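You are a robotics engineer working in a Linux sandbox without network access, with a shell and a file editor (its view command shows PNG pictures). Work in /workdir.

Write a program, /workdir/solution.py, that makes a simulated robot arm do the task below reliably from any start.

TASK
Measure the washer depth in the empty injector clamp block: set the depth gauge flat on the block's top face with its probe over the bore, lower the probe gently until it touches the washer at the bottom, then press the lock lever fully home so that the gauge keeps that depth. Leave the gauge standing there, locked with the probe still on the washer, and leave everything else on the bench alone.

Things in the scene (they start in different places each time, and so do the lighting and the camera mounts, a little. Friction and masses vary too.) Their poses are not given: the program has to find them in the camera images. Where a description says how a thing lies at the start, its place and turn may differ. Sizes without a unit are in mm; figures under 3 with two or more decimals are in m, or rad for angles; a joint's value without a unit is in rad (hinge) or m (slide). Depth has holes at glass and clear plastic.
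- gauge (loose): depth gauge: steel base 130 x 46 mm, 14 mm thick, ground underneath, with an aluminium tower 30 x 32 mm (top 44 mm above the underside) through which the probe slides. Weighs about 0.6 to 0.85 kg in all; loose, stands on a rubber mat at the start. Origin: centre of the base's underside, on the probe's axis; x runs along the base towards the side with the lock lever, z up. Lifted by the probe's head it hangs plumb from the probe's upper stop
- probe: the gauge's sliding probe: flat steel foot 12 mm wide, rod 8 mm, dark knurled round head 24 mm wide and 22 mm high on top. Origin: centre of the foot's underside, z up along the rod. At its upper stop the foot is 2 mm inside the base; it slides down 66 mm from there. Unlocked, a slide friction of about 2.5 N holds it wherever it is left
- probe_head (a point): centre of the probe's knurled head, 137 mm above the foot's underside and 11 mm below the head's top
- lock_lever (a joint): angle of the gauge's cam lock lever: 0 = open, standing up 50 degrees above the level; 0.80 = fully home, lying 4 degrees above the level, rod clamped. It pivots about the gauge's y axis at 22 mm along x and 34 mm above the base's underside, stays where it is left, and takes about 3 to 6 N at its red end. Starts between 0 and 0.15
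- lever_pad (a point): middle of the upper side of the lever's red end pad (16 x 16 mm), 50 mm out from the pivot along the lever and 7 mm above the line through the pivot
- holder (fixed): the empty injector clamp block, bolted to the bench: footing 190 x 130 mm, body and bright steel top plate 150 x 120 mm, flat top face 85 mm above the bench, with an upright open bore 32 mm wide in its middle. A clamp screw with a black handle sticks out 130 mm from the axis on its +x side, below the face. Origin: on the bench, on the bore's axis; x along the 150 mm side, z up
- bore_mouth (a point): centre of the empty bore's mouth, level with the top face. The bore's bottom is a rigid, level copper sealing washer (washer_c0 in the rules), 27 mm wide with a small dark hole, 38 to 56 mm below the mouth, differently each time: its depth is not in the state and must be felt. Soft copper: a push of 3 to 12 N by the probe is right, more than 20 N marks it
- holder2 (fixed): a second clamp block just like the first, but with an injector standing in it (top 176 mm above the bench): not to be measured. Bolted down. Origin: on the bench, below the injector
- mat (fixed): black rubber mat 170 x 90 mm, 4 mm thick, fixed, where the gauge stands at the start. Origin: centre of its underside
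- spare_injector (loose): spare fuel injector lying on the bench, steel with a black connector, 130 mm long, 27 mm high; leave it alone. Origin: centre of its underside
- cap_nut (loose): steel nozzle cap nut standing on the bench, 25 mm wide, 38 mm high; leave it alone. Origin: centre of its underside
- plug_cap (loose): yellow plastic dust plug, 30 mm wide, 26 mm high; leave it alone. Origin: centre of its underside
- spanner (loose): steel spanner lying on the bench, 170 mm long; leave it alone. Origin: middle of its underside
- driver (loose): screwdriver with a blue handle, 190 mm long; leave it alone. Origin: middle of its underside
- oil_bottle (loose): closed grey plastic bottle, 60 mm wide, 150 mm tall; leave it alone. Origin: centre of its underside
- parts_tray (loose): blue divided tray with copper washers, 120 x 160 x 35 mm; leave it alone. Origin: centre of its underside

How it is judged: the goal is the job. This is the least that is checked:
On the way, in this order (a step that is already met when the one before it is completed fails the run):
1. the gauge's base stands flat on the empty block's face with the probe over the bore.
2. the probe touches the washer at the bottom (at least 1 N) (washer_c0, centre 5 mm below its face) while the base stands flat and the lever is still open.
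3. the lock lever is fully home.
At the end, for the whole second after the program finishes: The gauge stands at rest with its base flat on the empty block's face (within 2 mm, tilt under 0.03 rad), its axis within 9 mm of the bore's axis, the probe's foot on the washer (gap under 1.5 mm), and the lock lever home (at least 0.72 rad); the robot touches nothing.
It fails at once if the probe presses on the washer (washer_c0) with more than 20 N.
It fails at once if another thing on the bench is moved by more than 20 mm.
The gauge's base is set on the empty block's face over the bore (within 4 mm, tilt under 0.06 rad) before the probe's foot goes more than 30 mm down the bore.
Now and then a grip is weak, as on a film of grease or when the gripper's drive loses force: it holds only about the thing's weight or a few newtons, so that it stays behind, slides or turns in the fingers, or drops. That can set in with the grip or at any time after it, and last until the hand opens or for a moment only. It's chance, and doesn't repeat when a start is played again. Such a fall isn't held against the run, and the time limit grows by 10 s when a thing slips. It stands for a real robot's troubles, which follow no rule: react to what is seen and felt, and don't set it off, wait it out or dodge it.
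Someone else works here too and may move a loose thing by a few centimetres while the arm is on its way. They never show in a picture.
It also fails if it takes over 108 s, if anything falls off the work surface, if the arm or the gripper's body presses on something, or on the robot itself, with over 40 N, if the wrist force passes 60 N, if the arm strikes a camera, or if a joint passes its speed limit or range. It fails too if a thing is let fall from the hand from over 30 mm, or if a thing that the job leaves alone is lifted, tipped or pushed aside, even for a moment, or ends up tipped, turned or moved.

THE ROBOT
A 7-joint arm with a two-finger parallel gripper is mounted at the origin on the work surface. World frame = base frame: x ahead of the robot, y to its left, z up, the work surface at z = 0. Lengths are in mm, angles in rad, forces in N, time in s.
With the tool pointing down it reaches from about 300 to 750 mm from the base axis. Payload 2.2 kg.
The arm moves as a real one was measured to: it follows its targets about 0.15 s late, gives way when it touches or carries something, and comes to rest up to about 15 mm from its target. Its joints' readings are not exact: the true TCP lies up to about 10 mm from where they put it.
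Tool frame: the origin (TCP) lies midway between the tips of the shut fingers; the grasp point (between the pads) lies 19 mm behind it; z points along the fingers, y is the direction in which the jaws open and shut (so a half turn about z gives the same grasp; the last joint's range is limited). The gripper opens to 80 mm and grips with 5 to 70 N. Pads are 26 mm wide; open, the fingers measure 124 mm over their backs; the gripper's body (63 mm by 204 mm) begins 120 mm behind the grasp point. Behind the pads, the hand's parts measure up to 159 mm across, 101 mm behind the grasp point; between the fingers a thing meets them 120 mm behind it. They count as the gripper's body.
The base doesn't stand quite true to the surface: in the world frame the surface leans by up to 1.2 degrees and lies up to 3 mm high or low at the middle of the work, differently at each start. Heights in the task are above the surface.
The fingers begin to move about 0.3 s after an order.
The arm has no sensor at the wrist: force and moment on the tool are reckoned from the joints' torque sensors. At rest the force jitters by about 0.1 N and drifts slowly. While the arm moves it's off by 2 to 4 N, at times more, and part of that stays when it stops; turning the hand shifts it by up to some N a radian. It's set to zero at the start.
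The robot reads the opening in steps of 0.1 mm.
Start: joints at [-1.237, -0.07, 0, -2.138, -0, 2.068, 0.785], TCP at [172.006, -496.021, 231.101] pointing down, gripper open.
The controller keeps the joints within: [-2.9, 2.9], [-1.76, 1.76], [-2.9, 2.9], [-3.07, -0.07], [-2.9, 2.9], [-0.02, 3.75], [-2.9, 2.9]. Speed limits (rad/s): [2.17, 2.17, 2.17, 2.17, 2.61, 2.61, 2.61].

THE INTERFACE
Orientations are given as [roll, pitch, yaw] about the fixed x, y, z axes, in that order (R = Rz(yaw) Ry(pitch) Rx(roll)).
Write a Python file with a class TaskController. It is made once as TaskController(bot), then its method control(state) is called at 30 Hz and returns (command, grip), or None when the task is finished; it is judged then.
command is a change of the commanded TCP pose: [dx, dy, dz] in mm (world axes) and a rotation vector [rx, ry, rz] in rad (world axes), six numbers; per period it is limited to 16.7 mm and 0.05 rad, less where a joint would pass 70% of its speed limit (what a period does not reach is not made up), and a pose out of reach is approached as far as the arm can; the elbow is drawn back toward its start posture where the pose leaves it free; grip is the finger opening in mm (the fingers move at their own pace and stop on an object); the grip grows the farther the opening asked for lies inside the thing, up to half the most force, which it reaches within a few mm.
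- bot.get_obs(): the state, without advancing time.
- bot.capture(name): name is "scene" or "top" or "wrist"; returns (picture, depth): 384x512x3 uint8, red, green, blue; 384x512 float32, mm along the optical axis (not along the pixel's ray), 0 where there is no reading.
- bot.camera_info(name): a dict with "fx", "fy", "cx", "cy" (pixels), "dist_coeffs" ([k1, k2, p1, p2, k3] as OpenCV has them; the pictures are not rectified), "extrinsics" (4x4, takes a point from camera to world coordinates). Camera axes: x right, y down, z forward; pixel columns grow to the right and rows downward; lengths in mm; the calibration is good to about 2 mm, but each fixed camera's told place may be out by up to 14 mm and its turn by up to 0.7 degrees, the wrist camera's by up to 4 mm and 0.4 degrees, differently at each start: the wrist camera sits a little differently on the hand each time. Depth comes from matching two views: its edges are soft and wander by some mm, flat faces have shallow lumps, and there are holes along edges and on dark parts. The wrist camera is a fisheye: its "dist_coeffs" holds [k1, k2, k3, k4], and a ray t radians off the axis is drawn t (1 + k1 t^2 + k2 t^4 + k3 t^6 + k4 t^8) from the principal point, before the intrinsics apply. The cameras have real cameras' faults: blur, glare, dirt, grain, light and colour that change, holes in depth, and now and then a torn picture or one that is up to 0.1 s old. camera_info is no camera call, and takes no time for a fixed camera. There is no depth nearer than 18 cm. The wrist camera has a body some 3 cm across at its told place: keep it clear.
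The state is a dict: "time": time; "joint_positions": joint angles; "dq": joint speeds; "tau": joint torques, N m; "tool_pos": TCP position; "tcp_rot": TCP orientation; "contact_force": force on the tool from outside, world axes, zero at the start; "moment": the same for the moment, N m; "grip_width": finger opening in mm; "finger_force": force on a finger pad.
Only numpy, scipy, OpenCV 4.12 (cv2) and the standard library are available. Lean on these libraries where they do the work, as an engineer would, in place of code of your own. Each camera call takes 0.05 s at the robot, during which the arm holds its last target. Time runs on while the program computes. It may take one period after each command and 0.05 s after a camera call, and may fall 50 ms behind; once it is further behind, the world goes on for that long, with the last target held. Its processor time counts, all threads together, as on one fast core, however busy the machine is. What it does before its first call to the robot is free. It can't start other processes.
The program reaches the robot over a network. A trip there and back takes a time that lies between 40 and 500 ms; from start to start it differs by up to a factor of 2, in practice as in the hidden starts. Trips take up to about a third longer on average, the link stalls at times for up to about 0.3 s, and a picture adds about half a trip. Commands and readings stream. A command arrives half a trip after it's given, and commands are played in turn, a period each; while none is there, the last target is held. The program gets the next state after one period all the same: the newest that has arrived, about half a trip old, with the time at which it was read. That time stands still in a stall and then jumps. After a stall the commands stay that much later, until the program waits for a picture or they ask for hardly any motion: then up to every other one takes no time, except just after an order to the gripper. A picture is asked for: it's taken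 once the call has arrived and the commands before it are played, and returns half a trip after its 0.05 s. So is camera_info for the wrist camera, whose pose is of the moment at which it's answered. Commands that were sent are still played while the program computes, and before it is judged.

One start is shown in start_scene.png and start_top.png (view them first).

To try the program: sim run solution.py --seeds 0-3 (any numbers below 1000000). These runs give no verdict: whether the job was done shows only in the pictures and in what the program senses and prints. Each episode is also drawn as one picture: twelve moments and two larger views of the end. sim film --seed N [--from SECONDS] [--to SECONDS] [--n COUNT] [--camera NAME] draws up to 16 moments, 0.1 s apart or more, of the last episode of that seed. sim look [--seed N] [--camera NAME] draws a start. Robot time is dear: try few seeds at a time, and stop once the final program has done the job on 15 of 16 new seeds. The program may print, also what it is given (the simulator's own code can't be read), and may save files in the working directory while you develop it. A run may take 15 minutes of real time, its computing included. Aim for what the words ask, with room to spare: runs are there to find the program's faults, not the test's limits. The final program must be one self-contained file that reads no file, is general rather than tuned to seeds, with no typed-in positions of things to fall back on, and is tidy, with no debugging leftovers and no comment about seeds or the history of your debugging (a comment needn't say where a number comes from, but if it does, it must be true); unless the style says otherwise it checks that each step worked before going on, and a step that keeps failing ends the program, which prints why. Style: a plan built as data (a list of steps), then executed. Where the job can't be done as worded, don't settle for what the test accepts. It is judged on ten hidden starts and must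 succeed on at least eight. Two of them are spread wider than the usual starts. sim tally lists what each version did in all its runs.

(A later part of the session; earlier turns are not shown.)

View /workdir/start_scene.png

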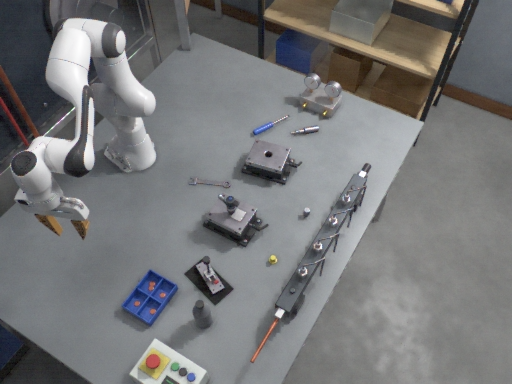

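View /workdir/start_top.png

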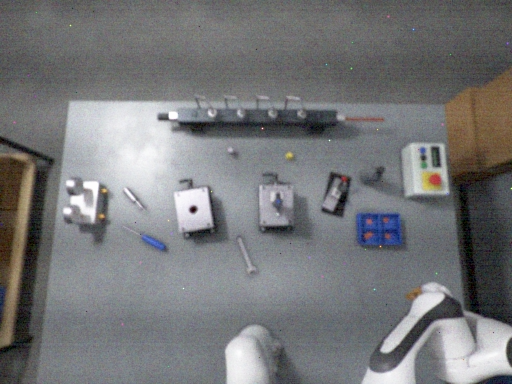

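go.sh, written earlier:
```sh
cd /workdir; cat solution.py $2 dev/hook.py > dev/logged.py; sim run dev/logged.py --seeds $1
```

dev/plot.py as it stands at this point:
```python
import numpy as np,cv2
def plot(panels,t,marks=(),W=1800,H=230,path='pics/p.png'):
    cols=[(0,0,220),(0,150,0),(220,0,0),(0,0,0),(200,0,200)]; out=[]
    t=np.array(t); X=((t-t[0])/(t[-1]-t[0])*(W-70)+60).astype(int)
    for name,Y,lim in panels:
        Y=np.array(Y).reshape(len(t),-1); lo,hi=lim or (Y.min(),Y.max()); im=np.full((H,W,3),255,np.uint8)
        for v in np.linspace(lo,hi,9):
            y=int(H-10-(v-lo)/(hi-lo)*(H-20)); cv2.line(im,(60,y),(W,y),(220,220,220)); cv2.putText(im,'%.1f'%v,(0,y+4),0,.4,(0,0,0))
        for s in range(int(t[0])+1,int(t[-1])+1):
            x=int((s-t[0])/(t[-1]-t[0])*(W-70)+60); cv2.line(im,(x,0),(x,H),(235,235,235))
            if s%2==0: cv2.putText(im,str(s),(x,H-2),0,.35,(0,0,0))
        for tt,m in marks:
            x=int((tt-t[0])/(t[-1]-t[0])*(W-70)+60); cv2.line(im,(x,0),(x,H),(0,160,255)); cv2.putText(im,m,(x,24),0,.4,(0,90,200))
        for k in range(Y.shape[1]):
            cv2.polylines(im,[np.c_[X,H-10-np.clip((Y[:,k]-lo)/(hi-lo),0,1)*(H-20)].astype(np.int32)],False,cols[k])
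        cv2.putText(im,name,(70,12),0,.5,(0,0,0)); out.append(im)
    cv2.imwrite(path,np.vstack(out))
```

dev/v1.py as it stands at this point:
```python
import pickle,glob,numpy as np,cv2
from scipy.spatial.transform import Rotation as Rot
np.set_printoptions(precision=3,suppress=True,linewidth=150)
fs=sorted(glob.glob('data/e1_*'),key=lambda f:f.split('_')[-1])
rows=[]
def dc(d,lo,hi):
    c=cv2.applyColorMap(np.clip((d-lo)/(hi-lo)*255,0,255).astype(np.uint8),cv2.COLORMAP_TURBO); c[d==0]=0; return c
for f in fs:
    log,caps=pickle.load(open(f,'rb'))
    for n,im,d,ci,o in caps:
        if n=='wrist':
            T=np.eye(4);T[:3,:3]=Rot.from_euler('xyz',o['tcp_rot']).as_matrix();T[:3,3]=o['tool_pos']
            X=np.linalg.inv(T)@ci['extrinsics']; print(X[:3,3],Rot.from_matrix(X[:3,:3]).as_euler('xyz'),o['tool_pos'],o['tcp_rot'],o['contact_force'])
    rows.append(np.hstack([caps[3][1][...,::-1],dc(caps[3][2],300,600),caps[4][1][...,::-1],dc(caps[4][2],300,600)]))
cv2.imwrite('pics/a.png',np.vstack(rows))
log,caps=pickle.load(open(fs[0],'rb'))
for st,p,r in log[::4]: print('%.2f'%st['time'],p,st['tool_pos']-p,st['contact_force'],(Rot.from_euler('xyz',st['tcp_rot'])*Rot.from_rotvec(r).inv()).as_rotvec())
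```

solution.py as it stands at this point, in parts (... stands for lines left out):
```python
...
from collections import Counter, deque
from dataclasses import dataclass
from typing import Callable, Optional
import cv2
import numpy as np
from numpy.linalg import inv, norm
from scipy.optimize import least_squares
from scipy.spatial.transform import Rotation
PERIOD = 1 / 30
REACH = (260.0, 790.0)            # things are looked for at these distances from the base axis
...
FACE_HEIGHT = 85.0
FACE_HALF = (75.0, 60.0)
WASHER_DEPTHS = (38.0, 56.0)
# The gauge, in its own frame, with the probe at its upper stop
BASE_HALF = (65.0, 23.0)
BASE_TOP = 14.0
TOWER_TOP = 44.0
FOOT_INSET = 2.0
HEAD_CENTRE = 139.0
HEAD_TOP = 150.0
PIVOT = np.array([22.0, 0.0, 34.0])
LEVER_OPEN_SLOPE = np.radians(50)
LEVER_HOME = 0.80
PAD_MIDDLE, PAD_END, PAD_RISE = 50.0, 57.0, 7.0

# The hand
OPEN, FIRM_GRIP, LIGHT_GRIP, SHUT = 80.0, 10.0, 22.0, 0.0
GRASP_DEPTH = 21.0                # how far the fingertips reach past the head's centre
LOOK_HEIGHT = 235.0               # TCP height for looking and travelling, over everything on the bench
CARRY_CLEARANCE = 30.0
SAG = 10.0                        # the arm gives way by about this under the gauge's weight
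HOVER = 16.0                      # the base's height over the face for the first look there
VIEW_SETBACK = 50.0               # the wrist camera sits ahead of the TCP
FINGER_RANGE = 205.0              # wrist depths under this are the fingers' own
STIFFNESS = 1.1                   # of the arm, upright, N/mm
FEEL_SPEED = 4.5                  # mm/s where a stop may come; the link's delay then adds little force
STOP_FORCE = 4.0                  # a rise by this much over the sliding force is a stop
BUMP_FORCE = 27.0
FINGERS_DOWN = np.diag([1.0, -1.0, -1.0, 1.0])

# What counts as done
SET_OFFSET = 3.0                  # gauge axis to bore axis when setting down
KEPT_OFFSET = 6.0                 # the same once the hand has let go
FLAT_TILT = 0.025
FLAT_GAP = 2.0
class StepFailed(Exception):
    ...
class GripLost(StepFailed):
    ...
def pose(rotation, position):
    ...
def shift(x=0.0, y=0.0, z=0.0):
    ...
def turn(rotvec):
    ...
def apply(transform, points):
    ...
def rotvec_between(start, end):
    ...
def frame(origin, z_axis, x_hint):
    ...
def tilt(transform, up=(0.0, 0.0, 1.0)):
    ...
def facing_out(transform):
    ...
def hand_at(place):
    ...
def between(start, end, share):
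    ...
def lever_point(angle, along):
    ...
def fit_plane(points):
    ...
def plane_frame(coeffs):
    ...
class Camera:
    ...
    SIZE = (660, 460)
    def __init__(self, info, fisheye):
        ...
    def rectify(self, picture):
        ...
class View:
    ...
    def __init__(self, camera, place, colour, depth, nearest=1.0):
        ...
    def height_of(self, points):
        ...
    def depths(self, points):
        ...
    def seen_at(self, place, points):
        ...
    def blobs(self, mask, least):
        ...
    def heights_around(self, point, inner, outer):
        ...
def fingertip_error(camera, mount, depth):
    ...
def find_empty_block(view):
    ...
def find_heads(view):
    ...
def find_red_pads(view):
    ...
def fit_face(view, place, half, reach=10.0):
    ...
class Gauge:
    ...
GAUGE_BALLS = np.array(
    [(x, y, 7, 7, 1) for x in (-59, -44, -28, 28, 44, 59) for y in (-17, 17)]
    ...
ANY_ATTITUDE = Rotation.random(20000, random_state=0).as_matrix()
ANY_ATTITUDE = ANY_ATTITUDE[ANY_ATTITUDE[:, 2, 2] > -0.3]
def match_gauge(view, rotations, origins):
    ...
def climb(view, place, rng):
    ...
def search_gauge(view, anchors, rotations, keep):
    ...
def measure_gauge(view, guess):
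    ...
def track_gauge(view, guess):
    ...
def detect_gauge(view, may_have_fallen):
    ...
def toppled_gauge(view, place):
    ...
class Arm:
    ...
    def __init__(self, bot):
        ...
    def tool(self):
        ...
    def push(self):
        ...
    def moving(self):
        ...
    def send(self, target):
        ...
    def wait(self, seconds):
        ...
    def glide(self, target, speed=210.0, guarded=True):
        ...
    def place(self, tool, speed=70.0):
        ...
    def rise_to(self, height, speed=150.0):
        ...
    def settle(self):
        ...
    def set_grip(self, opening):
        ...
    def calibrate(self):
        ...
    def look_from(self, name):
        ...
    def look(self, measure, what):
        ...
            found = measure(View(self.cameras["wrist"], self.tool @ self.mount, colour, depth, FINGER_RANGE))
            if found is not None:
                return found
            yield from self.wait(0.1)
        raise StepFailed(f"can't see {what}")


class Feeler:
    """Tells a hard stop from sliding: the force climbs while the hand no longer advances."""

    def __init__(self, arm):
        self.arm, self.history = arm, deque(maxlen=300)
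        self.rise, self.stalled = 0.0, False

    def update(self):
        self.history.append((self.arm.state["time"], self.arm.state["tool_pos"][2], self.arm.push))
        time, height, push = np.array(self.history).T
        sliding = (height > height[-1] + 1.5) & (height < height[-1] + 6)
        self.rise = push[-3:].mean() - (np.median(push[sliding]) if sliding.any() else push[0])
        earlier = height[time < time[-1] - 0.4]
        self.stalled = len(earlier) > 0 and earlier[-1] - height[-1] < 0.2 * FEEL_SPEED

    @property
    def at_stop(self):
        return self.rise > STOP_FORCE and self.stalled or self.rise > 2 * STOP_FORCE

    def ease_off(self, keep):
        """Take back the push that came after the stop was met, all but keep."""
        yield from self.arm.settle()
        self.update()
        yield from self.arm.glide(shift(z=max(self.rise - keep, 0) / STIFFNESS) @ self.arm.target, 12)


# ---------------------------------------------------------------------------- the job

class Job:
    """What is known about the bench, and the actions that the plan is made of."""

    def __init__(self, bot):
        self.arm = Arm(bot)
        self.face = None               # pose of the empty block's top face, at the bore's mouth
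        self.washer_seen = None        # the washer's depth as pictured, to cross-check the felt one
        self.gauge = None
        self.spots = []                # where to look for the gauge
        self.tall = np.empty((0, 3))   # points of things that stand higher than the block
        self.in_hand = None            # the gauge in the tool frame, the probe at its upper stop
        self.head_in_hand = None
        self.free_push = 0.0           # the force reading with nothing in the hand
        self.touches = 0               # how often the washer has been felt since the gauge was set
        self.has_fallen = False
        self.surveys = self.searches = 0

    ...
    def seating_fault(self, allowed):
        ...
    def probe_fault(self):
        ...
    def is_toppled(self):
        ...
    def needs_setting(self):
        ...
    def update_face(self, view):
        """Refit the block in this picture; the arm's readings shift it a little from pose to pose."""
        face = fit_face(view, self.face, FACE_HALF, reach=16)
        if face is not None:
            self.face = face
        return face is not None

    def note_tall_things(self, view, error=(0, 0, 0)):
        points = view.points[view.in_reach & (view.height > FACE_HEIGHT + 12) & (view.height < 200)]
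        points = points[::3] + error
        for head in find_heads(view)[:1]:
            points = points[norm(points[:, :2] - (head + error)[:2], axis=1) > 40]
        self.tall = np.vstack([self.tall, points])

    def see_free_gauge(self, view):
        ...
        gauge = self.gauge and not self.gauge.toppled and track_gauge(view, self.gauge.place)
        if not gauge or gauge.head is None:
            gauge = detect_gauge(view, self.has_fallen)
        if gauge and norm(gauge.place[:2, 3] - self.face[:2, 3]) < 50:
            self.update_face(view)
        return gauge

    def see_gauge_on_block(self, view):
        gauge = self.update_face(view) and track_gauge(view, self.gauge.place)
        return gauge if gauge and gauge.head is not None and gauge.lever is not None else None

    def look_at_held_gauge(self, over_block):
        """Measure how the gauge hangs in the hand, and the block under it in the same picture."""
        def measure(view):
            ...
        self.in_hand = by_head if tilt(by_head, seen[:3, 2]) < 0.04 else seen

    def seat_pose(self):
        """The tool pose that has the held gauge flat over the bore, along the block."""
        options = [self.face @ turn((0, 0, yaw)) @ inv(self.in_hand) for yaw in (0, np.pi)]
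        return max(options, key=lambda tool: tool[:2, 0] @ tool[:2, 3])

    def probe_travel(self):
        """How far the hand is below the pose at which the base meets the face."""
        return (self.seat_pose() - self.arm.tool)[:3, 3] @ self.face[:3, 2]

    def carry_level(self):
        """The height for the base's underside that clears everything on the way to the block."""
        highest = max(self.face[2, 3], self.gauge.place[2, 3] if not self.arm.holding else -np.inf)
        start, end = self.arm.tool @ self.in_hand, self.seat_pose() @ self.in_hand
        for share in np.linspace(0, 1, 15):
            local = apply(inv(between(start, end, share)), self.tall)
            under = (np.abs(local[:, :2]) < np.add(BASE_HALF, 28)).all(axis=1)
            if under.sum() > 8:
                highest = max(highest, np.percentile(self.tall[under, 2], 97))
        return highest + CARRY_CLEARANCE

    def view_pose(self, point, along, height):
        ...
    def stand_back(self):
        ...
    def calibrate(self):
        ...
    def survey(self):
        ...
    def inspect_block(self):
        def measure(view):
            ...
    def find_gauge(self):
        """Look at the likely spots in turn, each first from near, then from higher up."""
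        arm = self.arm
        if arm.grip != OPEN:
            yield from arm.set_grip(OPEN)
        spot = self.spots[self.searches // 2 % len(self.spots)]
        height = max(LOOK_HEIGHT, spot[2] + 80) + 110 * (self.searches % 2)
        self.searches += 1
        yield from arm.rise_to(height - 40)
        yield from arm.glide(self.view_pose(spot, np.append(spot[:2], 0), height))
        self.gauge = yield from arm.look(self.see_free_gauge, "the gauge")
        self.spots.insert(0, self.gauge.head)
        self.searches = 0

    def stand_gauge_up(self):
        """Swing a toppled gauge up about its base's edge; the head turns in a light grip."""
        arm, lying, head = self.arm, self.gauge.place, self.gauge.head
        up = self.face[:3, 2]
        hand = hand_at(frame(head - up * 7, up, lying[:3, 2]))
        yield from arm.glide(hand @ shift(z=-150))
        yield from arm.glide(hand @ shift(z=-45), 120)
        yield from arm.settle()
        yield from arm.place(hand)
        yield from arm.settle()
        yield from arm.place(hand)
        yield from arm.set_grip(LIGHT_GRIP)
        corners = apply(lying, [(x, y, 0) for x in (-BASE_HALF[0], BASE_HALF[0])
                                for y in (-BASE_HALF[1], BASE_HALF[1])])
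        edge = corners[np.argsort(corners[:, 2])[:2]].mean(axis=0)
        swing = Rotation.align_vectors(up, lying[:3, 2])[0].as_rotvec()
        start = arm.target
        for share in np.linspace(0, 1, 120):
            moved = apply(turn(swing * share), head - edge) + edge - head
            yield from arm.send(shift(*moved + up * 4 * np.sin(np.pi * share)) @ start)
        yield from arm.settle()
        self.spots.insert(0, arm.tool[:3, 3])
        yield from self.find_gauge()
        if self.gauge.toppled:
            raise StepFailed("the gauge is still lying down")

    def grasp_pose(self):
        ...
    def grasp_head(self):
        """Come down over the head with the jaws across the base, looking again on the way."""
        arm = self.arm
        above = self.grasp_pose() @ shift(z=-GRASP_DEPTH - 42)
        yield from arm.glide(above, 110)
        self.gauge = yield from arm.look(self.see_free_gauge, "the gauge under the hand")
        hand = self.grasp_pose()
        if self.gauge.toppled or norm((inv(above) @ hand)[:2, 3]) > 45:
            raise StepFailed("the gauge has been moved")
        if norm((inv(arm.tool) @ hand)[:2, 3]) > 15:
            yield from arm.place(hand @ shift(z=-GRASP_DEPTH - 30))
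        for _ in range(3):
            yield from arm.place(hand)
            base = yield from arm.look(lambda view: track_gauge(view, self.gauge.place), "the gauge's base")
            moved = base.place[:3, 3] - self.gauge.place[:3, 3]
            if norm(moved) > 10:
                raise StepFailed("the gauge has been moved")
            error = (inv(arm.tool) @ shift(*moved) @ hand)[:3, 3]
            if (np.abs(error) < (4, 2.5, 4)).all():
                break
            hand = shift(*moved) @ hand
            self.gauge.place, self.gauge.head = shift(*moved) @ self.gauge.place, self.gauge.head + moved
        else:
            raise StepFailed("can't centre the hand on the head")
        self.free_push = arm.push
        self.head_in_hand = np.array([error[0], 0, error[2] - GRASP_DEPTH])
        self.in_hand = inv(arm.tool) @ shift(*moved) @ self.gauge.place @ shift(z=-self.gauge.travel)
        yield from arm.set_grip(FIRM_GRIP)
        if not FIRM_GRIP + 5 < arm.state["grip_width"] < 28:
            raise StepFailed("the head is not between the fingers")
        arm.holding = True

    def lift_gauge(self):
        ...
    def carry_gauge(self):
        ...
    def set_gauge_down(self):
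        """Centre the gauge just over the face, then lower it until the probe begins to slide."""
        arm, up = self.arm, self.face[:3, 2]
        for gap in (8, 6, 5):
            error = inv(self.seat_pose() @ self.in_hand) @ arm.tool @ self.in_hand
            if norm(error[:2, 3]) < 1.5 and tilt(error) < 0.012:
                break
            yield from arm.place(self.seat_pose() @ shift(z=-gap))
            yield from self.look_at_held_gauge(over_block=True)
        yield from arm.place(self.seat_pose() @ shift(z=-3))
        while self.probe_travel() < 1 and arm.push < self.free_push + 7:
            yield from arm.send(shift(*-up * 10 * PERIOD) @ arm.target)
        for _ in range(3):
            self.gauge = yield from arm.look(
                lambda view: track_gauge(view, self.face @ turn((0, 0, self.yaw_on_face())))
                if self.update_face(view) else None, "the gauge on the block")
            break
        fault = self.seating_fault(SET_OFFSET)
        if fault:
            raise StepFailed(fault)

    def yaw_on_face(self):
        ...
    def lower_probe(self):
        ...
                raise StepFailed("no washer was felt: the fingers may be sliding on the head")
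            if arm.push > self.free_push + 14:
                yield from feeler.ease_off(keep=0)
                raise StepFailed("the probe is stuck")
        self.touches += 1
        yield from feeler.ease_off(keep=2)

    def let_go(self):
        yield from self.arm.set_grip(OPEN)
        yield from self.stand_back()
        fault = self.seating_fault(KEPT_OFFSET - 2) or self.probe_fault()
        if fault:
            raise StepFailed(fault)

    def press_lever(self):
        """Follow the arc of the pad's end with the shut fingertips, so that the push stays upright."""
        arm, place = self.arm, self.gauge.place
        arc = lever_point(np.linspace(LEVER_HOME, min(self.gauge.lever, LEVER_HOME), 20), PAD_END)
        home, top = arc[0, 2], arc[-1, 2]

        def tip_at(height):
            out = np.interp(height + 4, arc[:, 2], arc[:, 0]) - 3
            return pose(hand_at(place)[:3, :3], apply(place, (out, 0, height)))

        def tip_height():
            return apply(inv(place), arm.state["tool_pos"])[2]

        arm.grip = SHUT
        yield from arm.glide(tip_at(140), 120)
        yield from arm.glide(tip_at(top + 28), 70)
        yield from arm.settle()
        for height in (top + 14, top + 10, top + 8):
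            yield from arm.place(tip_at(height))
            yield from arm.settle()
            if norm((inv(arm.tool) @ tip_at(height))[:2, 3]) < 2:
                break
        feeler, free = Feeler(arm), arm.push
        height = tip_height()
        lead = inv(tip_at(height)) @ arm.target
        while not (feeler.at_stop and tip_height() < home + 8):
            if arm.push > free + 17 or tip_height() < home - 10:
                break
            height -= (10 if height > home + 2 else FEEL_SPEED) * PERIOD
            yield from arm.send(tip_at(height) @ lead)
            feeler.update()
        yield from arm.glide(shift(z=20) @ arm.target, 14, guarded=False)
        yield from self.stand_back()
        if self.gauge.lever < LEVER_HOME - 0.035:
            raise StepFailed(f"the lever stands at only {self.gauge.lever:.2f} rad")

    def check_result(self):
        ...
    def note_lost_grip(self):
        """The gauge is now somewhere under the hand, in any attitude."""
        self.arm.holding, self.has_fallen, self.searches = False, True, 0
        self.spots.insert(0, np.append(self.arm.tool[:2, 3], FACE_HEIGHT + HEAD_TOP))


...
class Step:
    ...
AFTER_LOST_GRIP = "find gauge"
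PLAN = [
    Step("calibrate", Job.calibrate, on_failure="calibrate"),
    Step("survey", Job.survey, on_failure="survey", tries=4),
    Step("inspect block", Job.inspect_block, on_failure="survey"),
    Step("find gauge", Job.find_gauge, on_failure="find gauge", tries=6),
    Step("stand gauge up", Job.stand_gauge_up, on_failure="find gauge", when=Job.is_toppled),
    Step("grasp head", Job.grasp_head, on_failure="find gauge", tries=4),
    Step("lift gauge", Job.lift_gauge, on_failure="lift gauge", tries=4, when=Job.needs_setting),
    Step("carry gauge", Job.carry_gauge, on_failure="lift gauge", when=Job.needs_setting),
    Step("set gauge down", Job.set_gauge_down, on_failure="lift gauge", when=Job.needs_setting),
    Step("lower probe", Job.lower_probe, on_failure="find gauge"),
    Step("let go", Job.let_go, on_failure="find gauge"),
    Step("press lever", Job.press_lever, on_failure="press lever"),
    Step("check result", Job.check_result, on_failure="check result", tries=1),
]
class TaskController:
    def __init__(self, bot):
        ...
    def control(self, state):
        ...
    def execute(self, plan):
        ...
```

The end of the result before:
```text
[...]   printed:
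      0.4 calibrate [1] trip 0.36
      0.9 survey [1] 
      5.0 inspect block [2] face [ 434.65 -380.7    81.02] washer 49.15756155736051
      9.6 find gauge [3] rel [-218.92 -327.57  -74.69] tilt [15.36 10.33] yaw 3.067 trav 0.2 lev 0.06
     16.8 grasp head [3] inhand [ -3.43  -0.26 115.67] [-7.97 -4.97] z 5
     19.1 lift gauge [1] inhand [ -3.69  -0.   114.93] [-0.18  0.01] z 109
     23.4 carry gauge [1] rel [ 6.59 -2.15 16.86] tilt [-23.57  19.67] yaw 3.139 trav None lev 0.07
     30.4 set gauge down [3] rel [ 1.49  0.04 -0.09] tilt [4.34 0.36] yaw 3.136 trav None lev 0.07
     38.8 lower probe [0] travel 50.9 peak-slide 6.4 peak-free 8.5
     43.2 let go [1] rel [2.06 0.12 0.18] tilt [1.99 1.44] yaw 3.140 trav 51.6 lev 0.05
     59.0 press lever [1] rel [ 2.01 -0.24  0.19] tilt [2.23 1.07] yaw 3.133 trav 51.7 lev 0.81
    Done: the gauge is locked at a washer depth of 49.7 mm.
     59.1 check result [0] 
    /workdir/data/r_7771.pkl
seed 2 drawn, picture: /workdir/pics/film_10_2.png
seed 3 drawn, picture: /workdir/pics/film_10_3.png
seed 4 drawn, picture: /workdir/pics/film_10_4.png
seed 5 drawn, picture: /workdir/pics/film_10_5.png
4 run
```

```bash
cd /workdir; cat > dev/v5.py <<'EOF'
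import pickle,sys,numpy as np,cv2
sys.path.insert(0,'dev')
from plot import plot
from scipy.spatial.transform import Rotation as Rot
f=sys.argv[1]; t0=float(sys.argv[2]); t1=float(sys.argv[3])
log,caps,info,mount=pickle.load(open(f,'rb'))
log=[l for l in log if t0<l[0]['time']<t1]
t=[l[0]['time'] for l in log]; p=np.array([l[0]['tool_pos'] for l in log]); c=np.array([l[1][:3,3] for l in log])
F=np.array([l[0]['contact_force'] for l in log])
marks=[(t[i],log[i][2]) for i in range(1,len(t)) if log[i][2]!=log[i-1][2]]
g=np.array([(l[0]['grip_width'],l[0]['finger_force'],np.abs(l[0]['dq']).max()*400) for l in log])
plot([('z, cmd',np.c_[p[:,2],c[:,2]],None),('pos-cmd',p-c,(-16,16)),('xy',p[:,:2]-np.median(p[:,:2],0),(-60,60)),('F',F,(-10,14)),('width, finger, dq*400',g,(0,80))],t,marks,H=200,W=1600,path='pics/p.png')
ims=[]
for c in caps:
    if t0<c[3]['time']<t1: im=c[1][...,::-1].copy(); cv2.putText(im,'%.1f %s'%(c[3]['time'],c[4]),(5,20),0,.7,(0,255,255),2); ims.append(cv2.resize(im,(400,300)))
ims+= [ims[0]*0]*(-len(ims)%4)
cv2.imwrite('pics/a.png',np.vstack([np.hstack(ims[i:i+4]) for i in range(0,len(ims),4)]))
EOF
python3 dev/v5.py data/r_7767.pkl 0 70
```

View /workdir/pics/p.png

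View /workdir/pics/film_10_5.png

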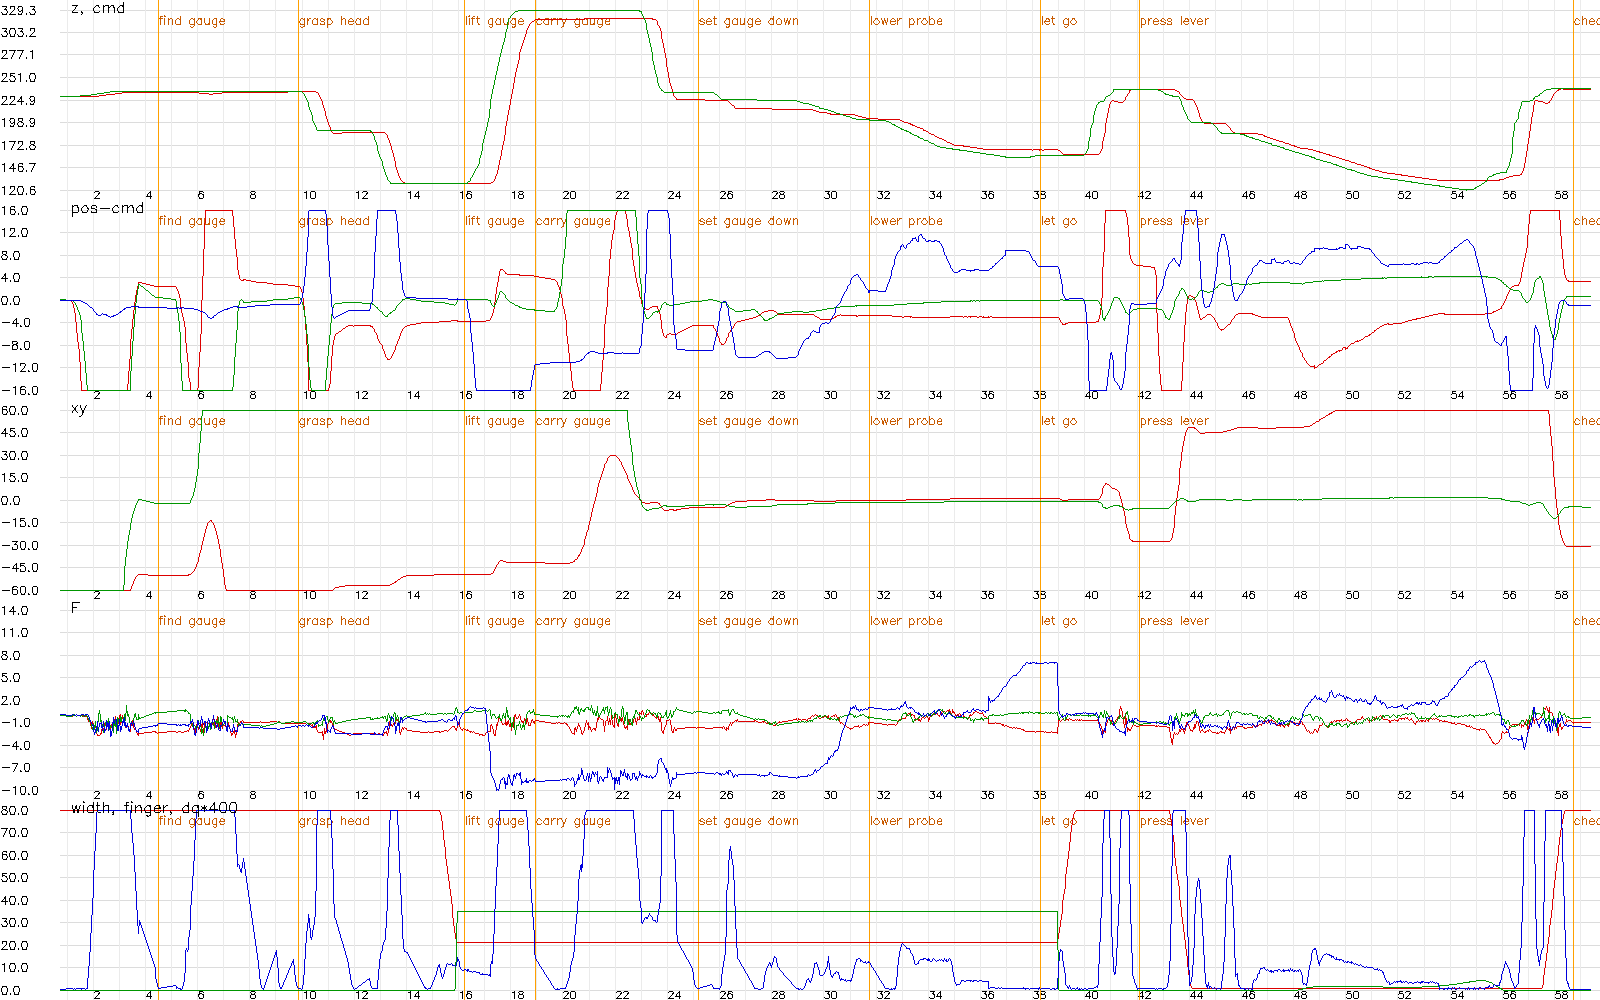

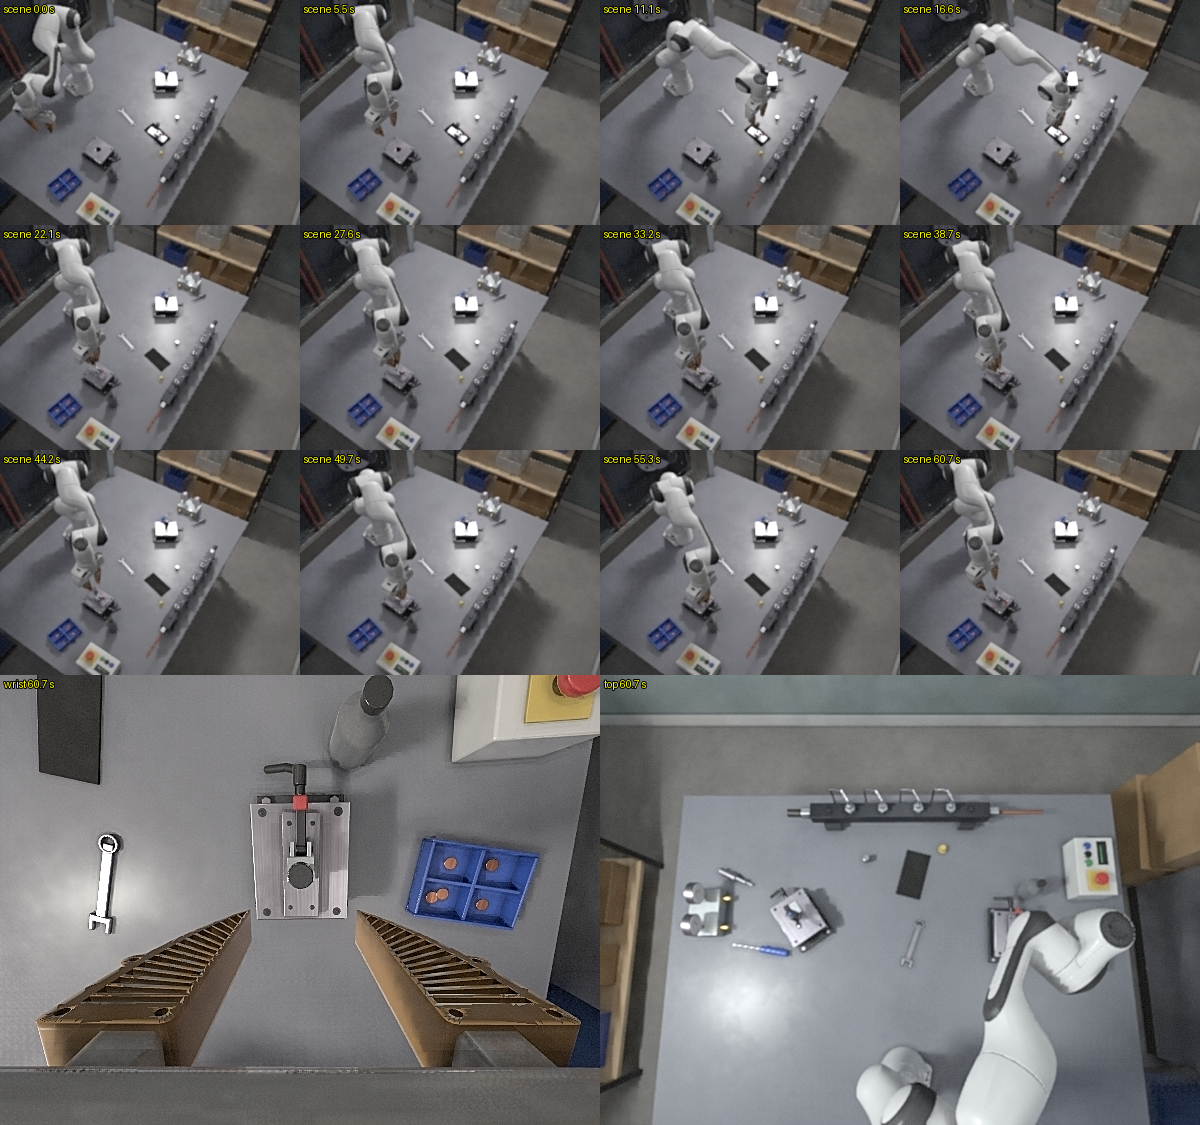

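```bash
cd /workdir; python3 - <<'EOF'
s=open('solution.py').read()
def rep(a,b):
    global s
    assert s.count(a)==1,a
    s=s.replace(a,b)
def cut(a,b,new):
    global s
    i=s.index(a); j=s.index(b,i); s=s[:i]+new+s[j:]
cut('class Feeler:','# ---------------------------------------------------------------------------- the job','''class Feeler:
    """Tells a hard stop from sliding: the force climbs while the hand no longer advances."""

    def __init__(self, arm, sliding_push, firmness=STOP_FORCE):
        self.arm, self.sliding_push, self.firmness = arm, sliding_push, firmness
        self.history = deque(maxlen=300)

    def at_stop(self):
        """To be asked once in each period of a downward push."""
        self.history.append((self.arm.state["time"], self.arm.state["tool_pos"][2], self.arm.push))
        time, height, push = np.array(self.history).T
        just_before = (height > height[-1] + 1.5) & (height < height[-1] + 6)
        if just_before.any():
            self.sliding_push = np.median(push[just_before])
        rise = push[-3:].mean() - self.sliding_push
        earlier = height[time < time[-1] - 0.4]
        stalled = len(earlier) > 0 and earlier[-1] - height[-1] < 0.2 * FEEL_SPEED
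        return rise > self.firmness + (0 if stalled else 2.5)


''')
rep("STIFFNESS = 1.1                   # of the arm, upright, N/mm\n","")
rep("PIVOT = np","SLIDE_FRICTION = 2.5\nPIVOT = np")
cut("    def note_tall_things(","    def see_gauge_on_block",'''    def note_tall_things(self, view, error=0.0):
        points = view.points[view.in_reach & (view.height > FACE_HEIGHT + 12) & (view.height < 200)]
        self.tall = np.vstack([self.tall, points[::3] + error])

    def see_free_gauge(self, view):
        """The gauge, wherever it stands or lies."""
        gauge = self.gauge and not self.gauge.toppled and track_gauge(view, self.gauge.place)
        if not gauge or gauge.head is None:
            gauge = detect_gauge(view, self.has_fallen)
        if gauge:
            self.note_tall_things(view)
            self.tall = self.tall[norm(self.tall[:, :2] - gauge.head[:2], axis=1) > 50]
            if norm(gauge.place[:2, 3] - self.face[:2, 3]) < 50:
                self.update_face(view)
        return gauge

''')
cut("    def probe_travel(","    def carry_level",'''    def probe_travel(self):
        """How far the hand has come down since the probe was at its upper stop."""
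        return self.seat_height - self.arm.state["tool_pos"][2]

''')
rep("highest = max(self.face[2, 3], self.gauge.place[2, 3] if not self.arm.holding else -np.inf)","highest = self.face[2, 3]")
rep('''        self.free_push = 0.0  ''','''        self.seat_height = None        # the TCP's height with the base standing and the probe up
        self.free_push = 0.0  ''')
rep("self.surveys = self.searches = 0","self.overview = None\n        self.surveys = self.searches = self.presses = 0")
cut("        spot = self.spots[self.searches","        self.searches += 1",'''        spots = self.spots
        if self.gauge:
            last_known = self.gauge.place[:3, 3]
            spots = [np.append(last_known[:2], min(last_known[2], self.face[2, 3]) + HEAD_TOP)] + spots
        spot = spots[self.searches // 2 % len(spots)]
        height = max(LOOK_HEIGHT, spot[2] + 80) + 110 * (self.searches % 2)
''')
rep("        self.spots.insert(0, self.gauge.head)\n","")
rep("        self.spots.insert(0, arm.tool[:3, 3])\n","")
rep("        self.spots.insert(0, np.append(self.arm.tool[:2, 3], FACE_HEIGHT + HEAD_TOP))\n","        self.gauge = Gauge(self.arm.tool @ self.in_hand)\n")
rep("        yield from arm.set_grip(FIRM_GRIP)\n","        self.seat_height = arm.tool[2, 3] + self.gauge.travel\n        yield from arm.set_grip(FIRM_GRIP)\n")
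cut("        yield from arm.place(self.seat_pose() @ shift(z=-3))","    def let_go",'''        seat = self.seat_pose()
        yield from arm.place(seat @ shift(z=min((inv(seat) @ arm.tool)[2, 3] + 2, -3)))
        # The seat's height is felt, as the head may have slid in the fingers since the last look.
        self.seat_height = arm.tool[2, 3]
        while self.probe_travel() < 2 and arm.push < self.free_push + 7:
            if arm.push < self.free_push - 2.5:
                self.seat_height = arm.tool[2, 3]
            if self.seat_height < seat[2, 3] - 12:
                raise StepFailed("the block did not take the gauge's weight")
            yield from arm.send(shift(*-up * 10 * PERIOD) @ arm.target)
        self.gauge = yield from arm.look(
            lambda view: track_gauge(view, seat @ self.in_hand) if self.update_face(view) else None,
            "the gauge on the block")
        fault = self.seating_fault(SET_OFFSET)
        if fault:
            raise StepFailed(fault)

    def lower_probe(self):
        """Push the probe down, slowly wherever the washer may be, until it is felt."""
        arm, up = self.arm, self.face[:3, 2]
        shallowest, deepest = np.add(WASHER_DEPTHS, FOOT_INSET)
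        feeler, ordered = Feeler(arm, self.free_push + SLIDE_FRICTION), self.probe_travel()
        while not feeler.at_stop():
            if self.probe_travel() > deepest + 8:
                raise StepFailed("no washer was felt: the fingers may be sliding on the head")
            if arm.push > self.free_push + 13:
                raise StepFailed("the probe is binding")
            step = (12 if ordered < shallowest - 4 else FEEL_SPEED) * PERIOD
            ordered += step
            yield from arm.send(shift(*-up * step) @ arm.target)
        self.touches += 1
        yield from arm.wait(0.3)

''')
cut("        feeler, free = Feeler(arm), arm.push","        yield from arm.glide(shift(z=20)",'''        free, height = arm.push, tip_height()
        feeler = Feeler(arm, free, firmness=STOP_FORCE + 3 * self.presses)
        lead = inv(tip_at(height)) @ arm.target
        self.presses += 1
        while not (feeler.at_stop() and tip_height() < home + 8):
            if arm.push > free + 17 or tip_height() < home - 10:
                break
            height -= (11 if height > home + 1 else FEEL_SPEED) * PERIOD
            yield from arm.send(tip_at(height) @ lead)
''')
open('solution.py','w').write(s)
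EOF
sh dev/go.sh 6-11
```

```text
seed 6: ran (62.28 s, 0.59 s of it while the program computed)
  peaks (forces smoothed over 0.04 s; joint_speed as a share of its limit): {'wrist_N': 9.45, 'joint_speed': 0.43}
  printed:
      0.2 calibrate [1] trip 0.23
      0.8 survey [1] 
      5.5 inspect block [1] face [611.58  14.41  94.38] washer 55.26757557703719
      7.9 find gauge [1] rel [ 73.16 260.   -81.68] tilt [-3.96 -8.14] yaw -2.549 trav 0.4 lev 0.04
     15.9 grasp head [3] inhand [ -2.26  -1.68 115.72] [-4.55 -1.66] z 13
     19.6 lift gauge [1] inhand [ -1.45  -0.98 115.09] [-7.1   7.07] z 238
     24.0 carry gauge [1] rel [ 7.01  0.34 20.03] tilt [-33.49   1.53] yaw -3.119 trav None lev 0.01
     29.4 set gauge down [2] rel [-0.54  0.08  0.61] tilt [-11.69   0.51] yaw -3.137 trav None lev 0.01
     38.9 lower probe [0] travel 57.5 peak-slide 4.8 peak-free 6.9
     43.4 let go [1] rel [ 0.16 -0.01  0.13] tilt [ 1.87 -4.76] yaw -3.136 trav 57.6 lev 0.03
     60.4 press lever [1] rel [0.61 0.18 0.19] tilt [1.3  0.32] yaw -3.139 trav 57.5 lev 0.81
    Done: the gauge is locked at a washer depth of 55.5 mm.
     60.5 check result [0] 
    /workdir/data/r_13345.pkl
seed 7: ran (58.57 s, 0.51 s of it while the program computed)
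  peaks (forces smoothed over 0.04 s; joint_speed as a share of its limit): {'wrist_N': 9.17, 'joint_speed': 0.43}
  printed:
      0.2 calibrate [1] trip 0.18
      0.8 survey [1] 
      7.0 inspect block [3] face [498.63  73.98  92.37] washer 46.083097378697815
      9.1 find gauge [1] rel [ -87.27 -183.77  -81.02] tilt [ 7.94 -0.35] yaw -2.594 trav 0.1 lev 0.03
     15.0 grasp head [2] inhand [  0.02  -2.51 118.93] [-17.02   3.84] z 15
     18.6 lift gauge [1] inhand [ -0.95  -3.28 118.38] [-2.14 23.57] z 239
     22.5 carry gauge [1] rel [ 8.06  3.48 18.76] tilt [-21.72 -12.87] yaw -3.119 trav None lev 0.03
     29.6 set gauge down [3] rel [-0.11  2.25  0.27] tilt [-2.49  7.25] yaw 3.139 trav None lev 0.04
     36.5 lower probe [0] travel 48.4 peak-slide 5.7 peak-free 6.6
     40.8 let go [1] rel [0.74 1.41 0.13] tilt [-0.04  2.23] yaw 3.132 trav 48.2 lev 0.05
     56.8 press lever [1] rel [0.56 1.57 0.16] tilt [-1.07  3.08] yaw -3.141 trav 48.2 lev 0.81
    Done: the gauge is locked at a washer depth of 46.2 mm.
     56.9 check result [0] 
    /workdir/data/r_13347.pkl
seed 8: ran (57.28 s, 0.49 s of it while the program computed)
  peaks (forces smoothed over 0.04 s; joint_speed as a share of its limit): {'wrist_N': 8.81, 'joint_speed': 0.42}
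  printed:
      0.2 calibrate [1] trip 0.22
      0.6 survey [1] 
      6.3 inspect block [3] face [666.76 -70.87  90.15] washer 43.35509153250071
      9.8 find gauge [3] rel [ 118.45 -210.33  -74.8 ] tilt [ 7.59 13.69] yaw 2.797 trav 0.4 lev 0.02
     16.0 grasp head [3] inhand [ -2.08   0.1  119.09] [-9.29  9.03] z 9
     19.5 lift gauge [1] inhand [ -4.24  -0.89 118.24] [8.16 6.44] z 227
     23.5 carry gauge [1] rel [ 5.76  3.65 16.79] tilt [-16.22  -5.17] yaw 3.131 trav None lev 0.04
     28.6 set gauge down [2] rel [1.12 0.5  0.78] tilt [-13.32   7.39] yaw -3.126 trav None lev 0.03
     35.4 lower probe [0] travel 46.0 peak-slide 5.4 peak-free 7.3
     39.4 let go [1] rel [ 1.33 -0.13 -0.  ] tilt [0.05 6.32] yaw -3.133 trav 46.1 lev 0.03
     55.7 press lever [1] rel [ 1.75 -0.07  0.05] tilt [ 1.   -2.92] yaw -3.140 trav 46.1 lev 0.81
    Done: the gauge is locked at a washer depth of 44.1 mm.
     55.8 check result [0] 
    /workdir/data/r_13350.pkl
seed 9: ran (66.61 s, 0.56 s of it while the program computed)
  peaks (forces smoothed over 0.04 s; joint_speed as a share of its limit): {'wrist_N': 9.13, 'joint_speed': 0.38}
  printed:
      0.2 calibrate [1] trip 0.17
      0.7 survey [1] 
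      7.7 inspect block [3] face [596.93 254.05  89.23] washer 49.10309285733504
     11.3 find gauge [1] rel [ 28.29 557.96 -80.01] tilt [-10.2  -22.65] yaw -2.883 trav 0.9 lev 0.12
     18.9 grasp head [3] inhand [ -1.85  -1.72 115.71] [-3.16 -3.87] z 12
     22.5 lift gauge [1] inhand [ -2.93  -0.33 114.34] [4.65 2.38] z 238
     28.6 carry gauge [1] rel [ 2.95  8.35 18.73] tilt [-12.   -33.15] yaw -3.121 trav None lev 0.11
     35.3 set gauge down [3] rel [ 1.55  0.4  -0.5 ] tilt [13.82 -2.27] yaw 3.135 trav None lev 0.14
     43.5 lower probe [0] travel 51.5 peak-slide 5.3 peak-free 6.7
     47.7 let go [1] rel [2.46 0.1  0.08] tilt [ 0.06 -2.67] yaw 3.127 trav 51.9 lev 0.13
     64.9 press lever [1] rel [ 2.44  0.67 -0.07] tilt [0.02 4.17] yaw 3.131 trav 51.7 lev 0.81
    Done: the gauge is locked at a washer depth of 49.7 mm.
     65.0 check result [0] 
    /workdir/data/r_13348.pkl
seed 10: ran (57.1 s, 0.68 s of it while the program computed)
  peaks (forces smoothed over 0.04 s; joint_speed as a share of its limit): {'wrist_N': 9.02, 'joint_speed': 0.28}
  printed:
      0.2 calibrate [1] trip 0.21
      0.8 survey [1] 
      6.2 inspect block [1] face [519.26 162.31  90.79] washer 40.89241388131288
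      8.5 find gauge [1] rel [ -29.18 -225.13  -81.96] tilt [-0.5   5.16] yaw -0.390 trav 0.1 lev 0.06
     14.5 grasp head [2] inhand [  0.05  -2.   119.41] [-13.51  10.25] z 7
     18.2 lift gauge [1] inhand [ -0.4   -1.22 119.04] [-6.32  8.77] z 232
     22.4 carry gauge [1] rel [-8.12 -1.57 19.17] tilt [11.89  3.55] yaw 0.015 trav None lev 0.06
     29.7 set gauge down [3] rel [-0.32  0.19  0.12] tilt [-0.64 -4.  ] yaw 0.007 trav None lev 0.06
     35.2 lower probe [0] travel 43.3 peak-slide 5.1 peak-free 6.6
     39.8 let go [1] rel [-1.74  0.15  0.12] tilt [ 2.35 -5.13] yaw 0.002 trav 43.5 lev 0.05
     55.3 press lever [1] rel [-1.93  0.13  0.18] tilt [ 1.33 -0.2 ] yaw 0.000 trav 43.5 lev 0.81
    Done: the gauge is locked at a washer depth of 41.5 mm.
     55.4 check result [0] 
    /workdir/data/r_16349.pkl
seed 11: ran (65.83 s, 0.53 s of it while the program computed)
  peaks (forces smoothed over 0.04 s; joint_speed as a share of its limit): {'wrist_N': 9.38, 'joint_speed': 0.33}
  printed:
      0.2 calibrate [1] trip 0.19
      0.8 survey [1] 
      7.8 inspect block [3] face [386.44 306.85  82.11] washer 41.75797345824745
     13.2 find gauge [3] rel [-184.06  623.85  -83.05] tilt [ -9.94 -37.5 ] yaw 2.923 trav -0.2 lev 0.15
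     18.5 grasp head [2] inhand [ -1.13  -1.55 119.38] [-7.03 -1.4 ] z 5
     22.3 lift gauge [1] inhand [ -2.     0.09 119.22] [-1.78 -0.62] z 223
     29.6 carry gauge [2] rel [ 6.78  7.94 19.59] tilt [-35.26 -18.06] yaw -3.120 trav None lev 0.14
     36.0 set gauge down [4] rel [-0.46  0.21  0.59] tilt [-12.34   6.82] yaw 3.136 trav None lev 0.13
     44.4 lower probe [0] travel 47.2 peak-slide 5.9 peak-free 8.5
     48.7 let go [1] rel [-0.53 -1.11  0.2 ] tilt [ 2.33 -0.6 ] yaw 3.140 trav 44.0 lev 0.15
     64.2 press lever [1] rel [-0.47 -0.9   0.25] tilt [1.78 3.29] yaw -3.134 trav 44.1 lev 0.81
    Done: the gauge is locked at a washer depth of 42.1 mm.
     64.3 check result [0] 
    /workdir/data/r_16402.pkl
seed 6 drawn, picture: /workdir/pics/film_16_6.png
seed 7 drawn, picture: /workdir/pics/film_16_7.png
seed 8 drawn, picture: /workdir/pics/film_16_8.png
seed 9 drawn, picture: /workdir/pics/film_16_9.png
seed 10 drawn, picture: /workdir/pics/film_16_10.png
seed 11 drawn, picture: /workdir/pics/film_16_11.png
6 run
```

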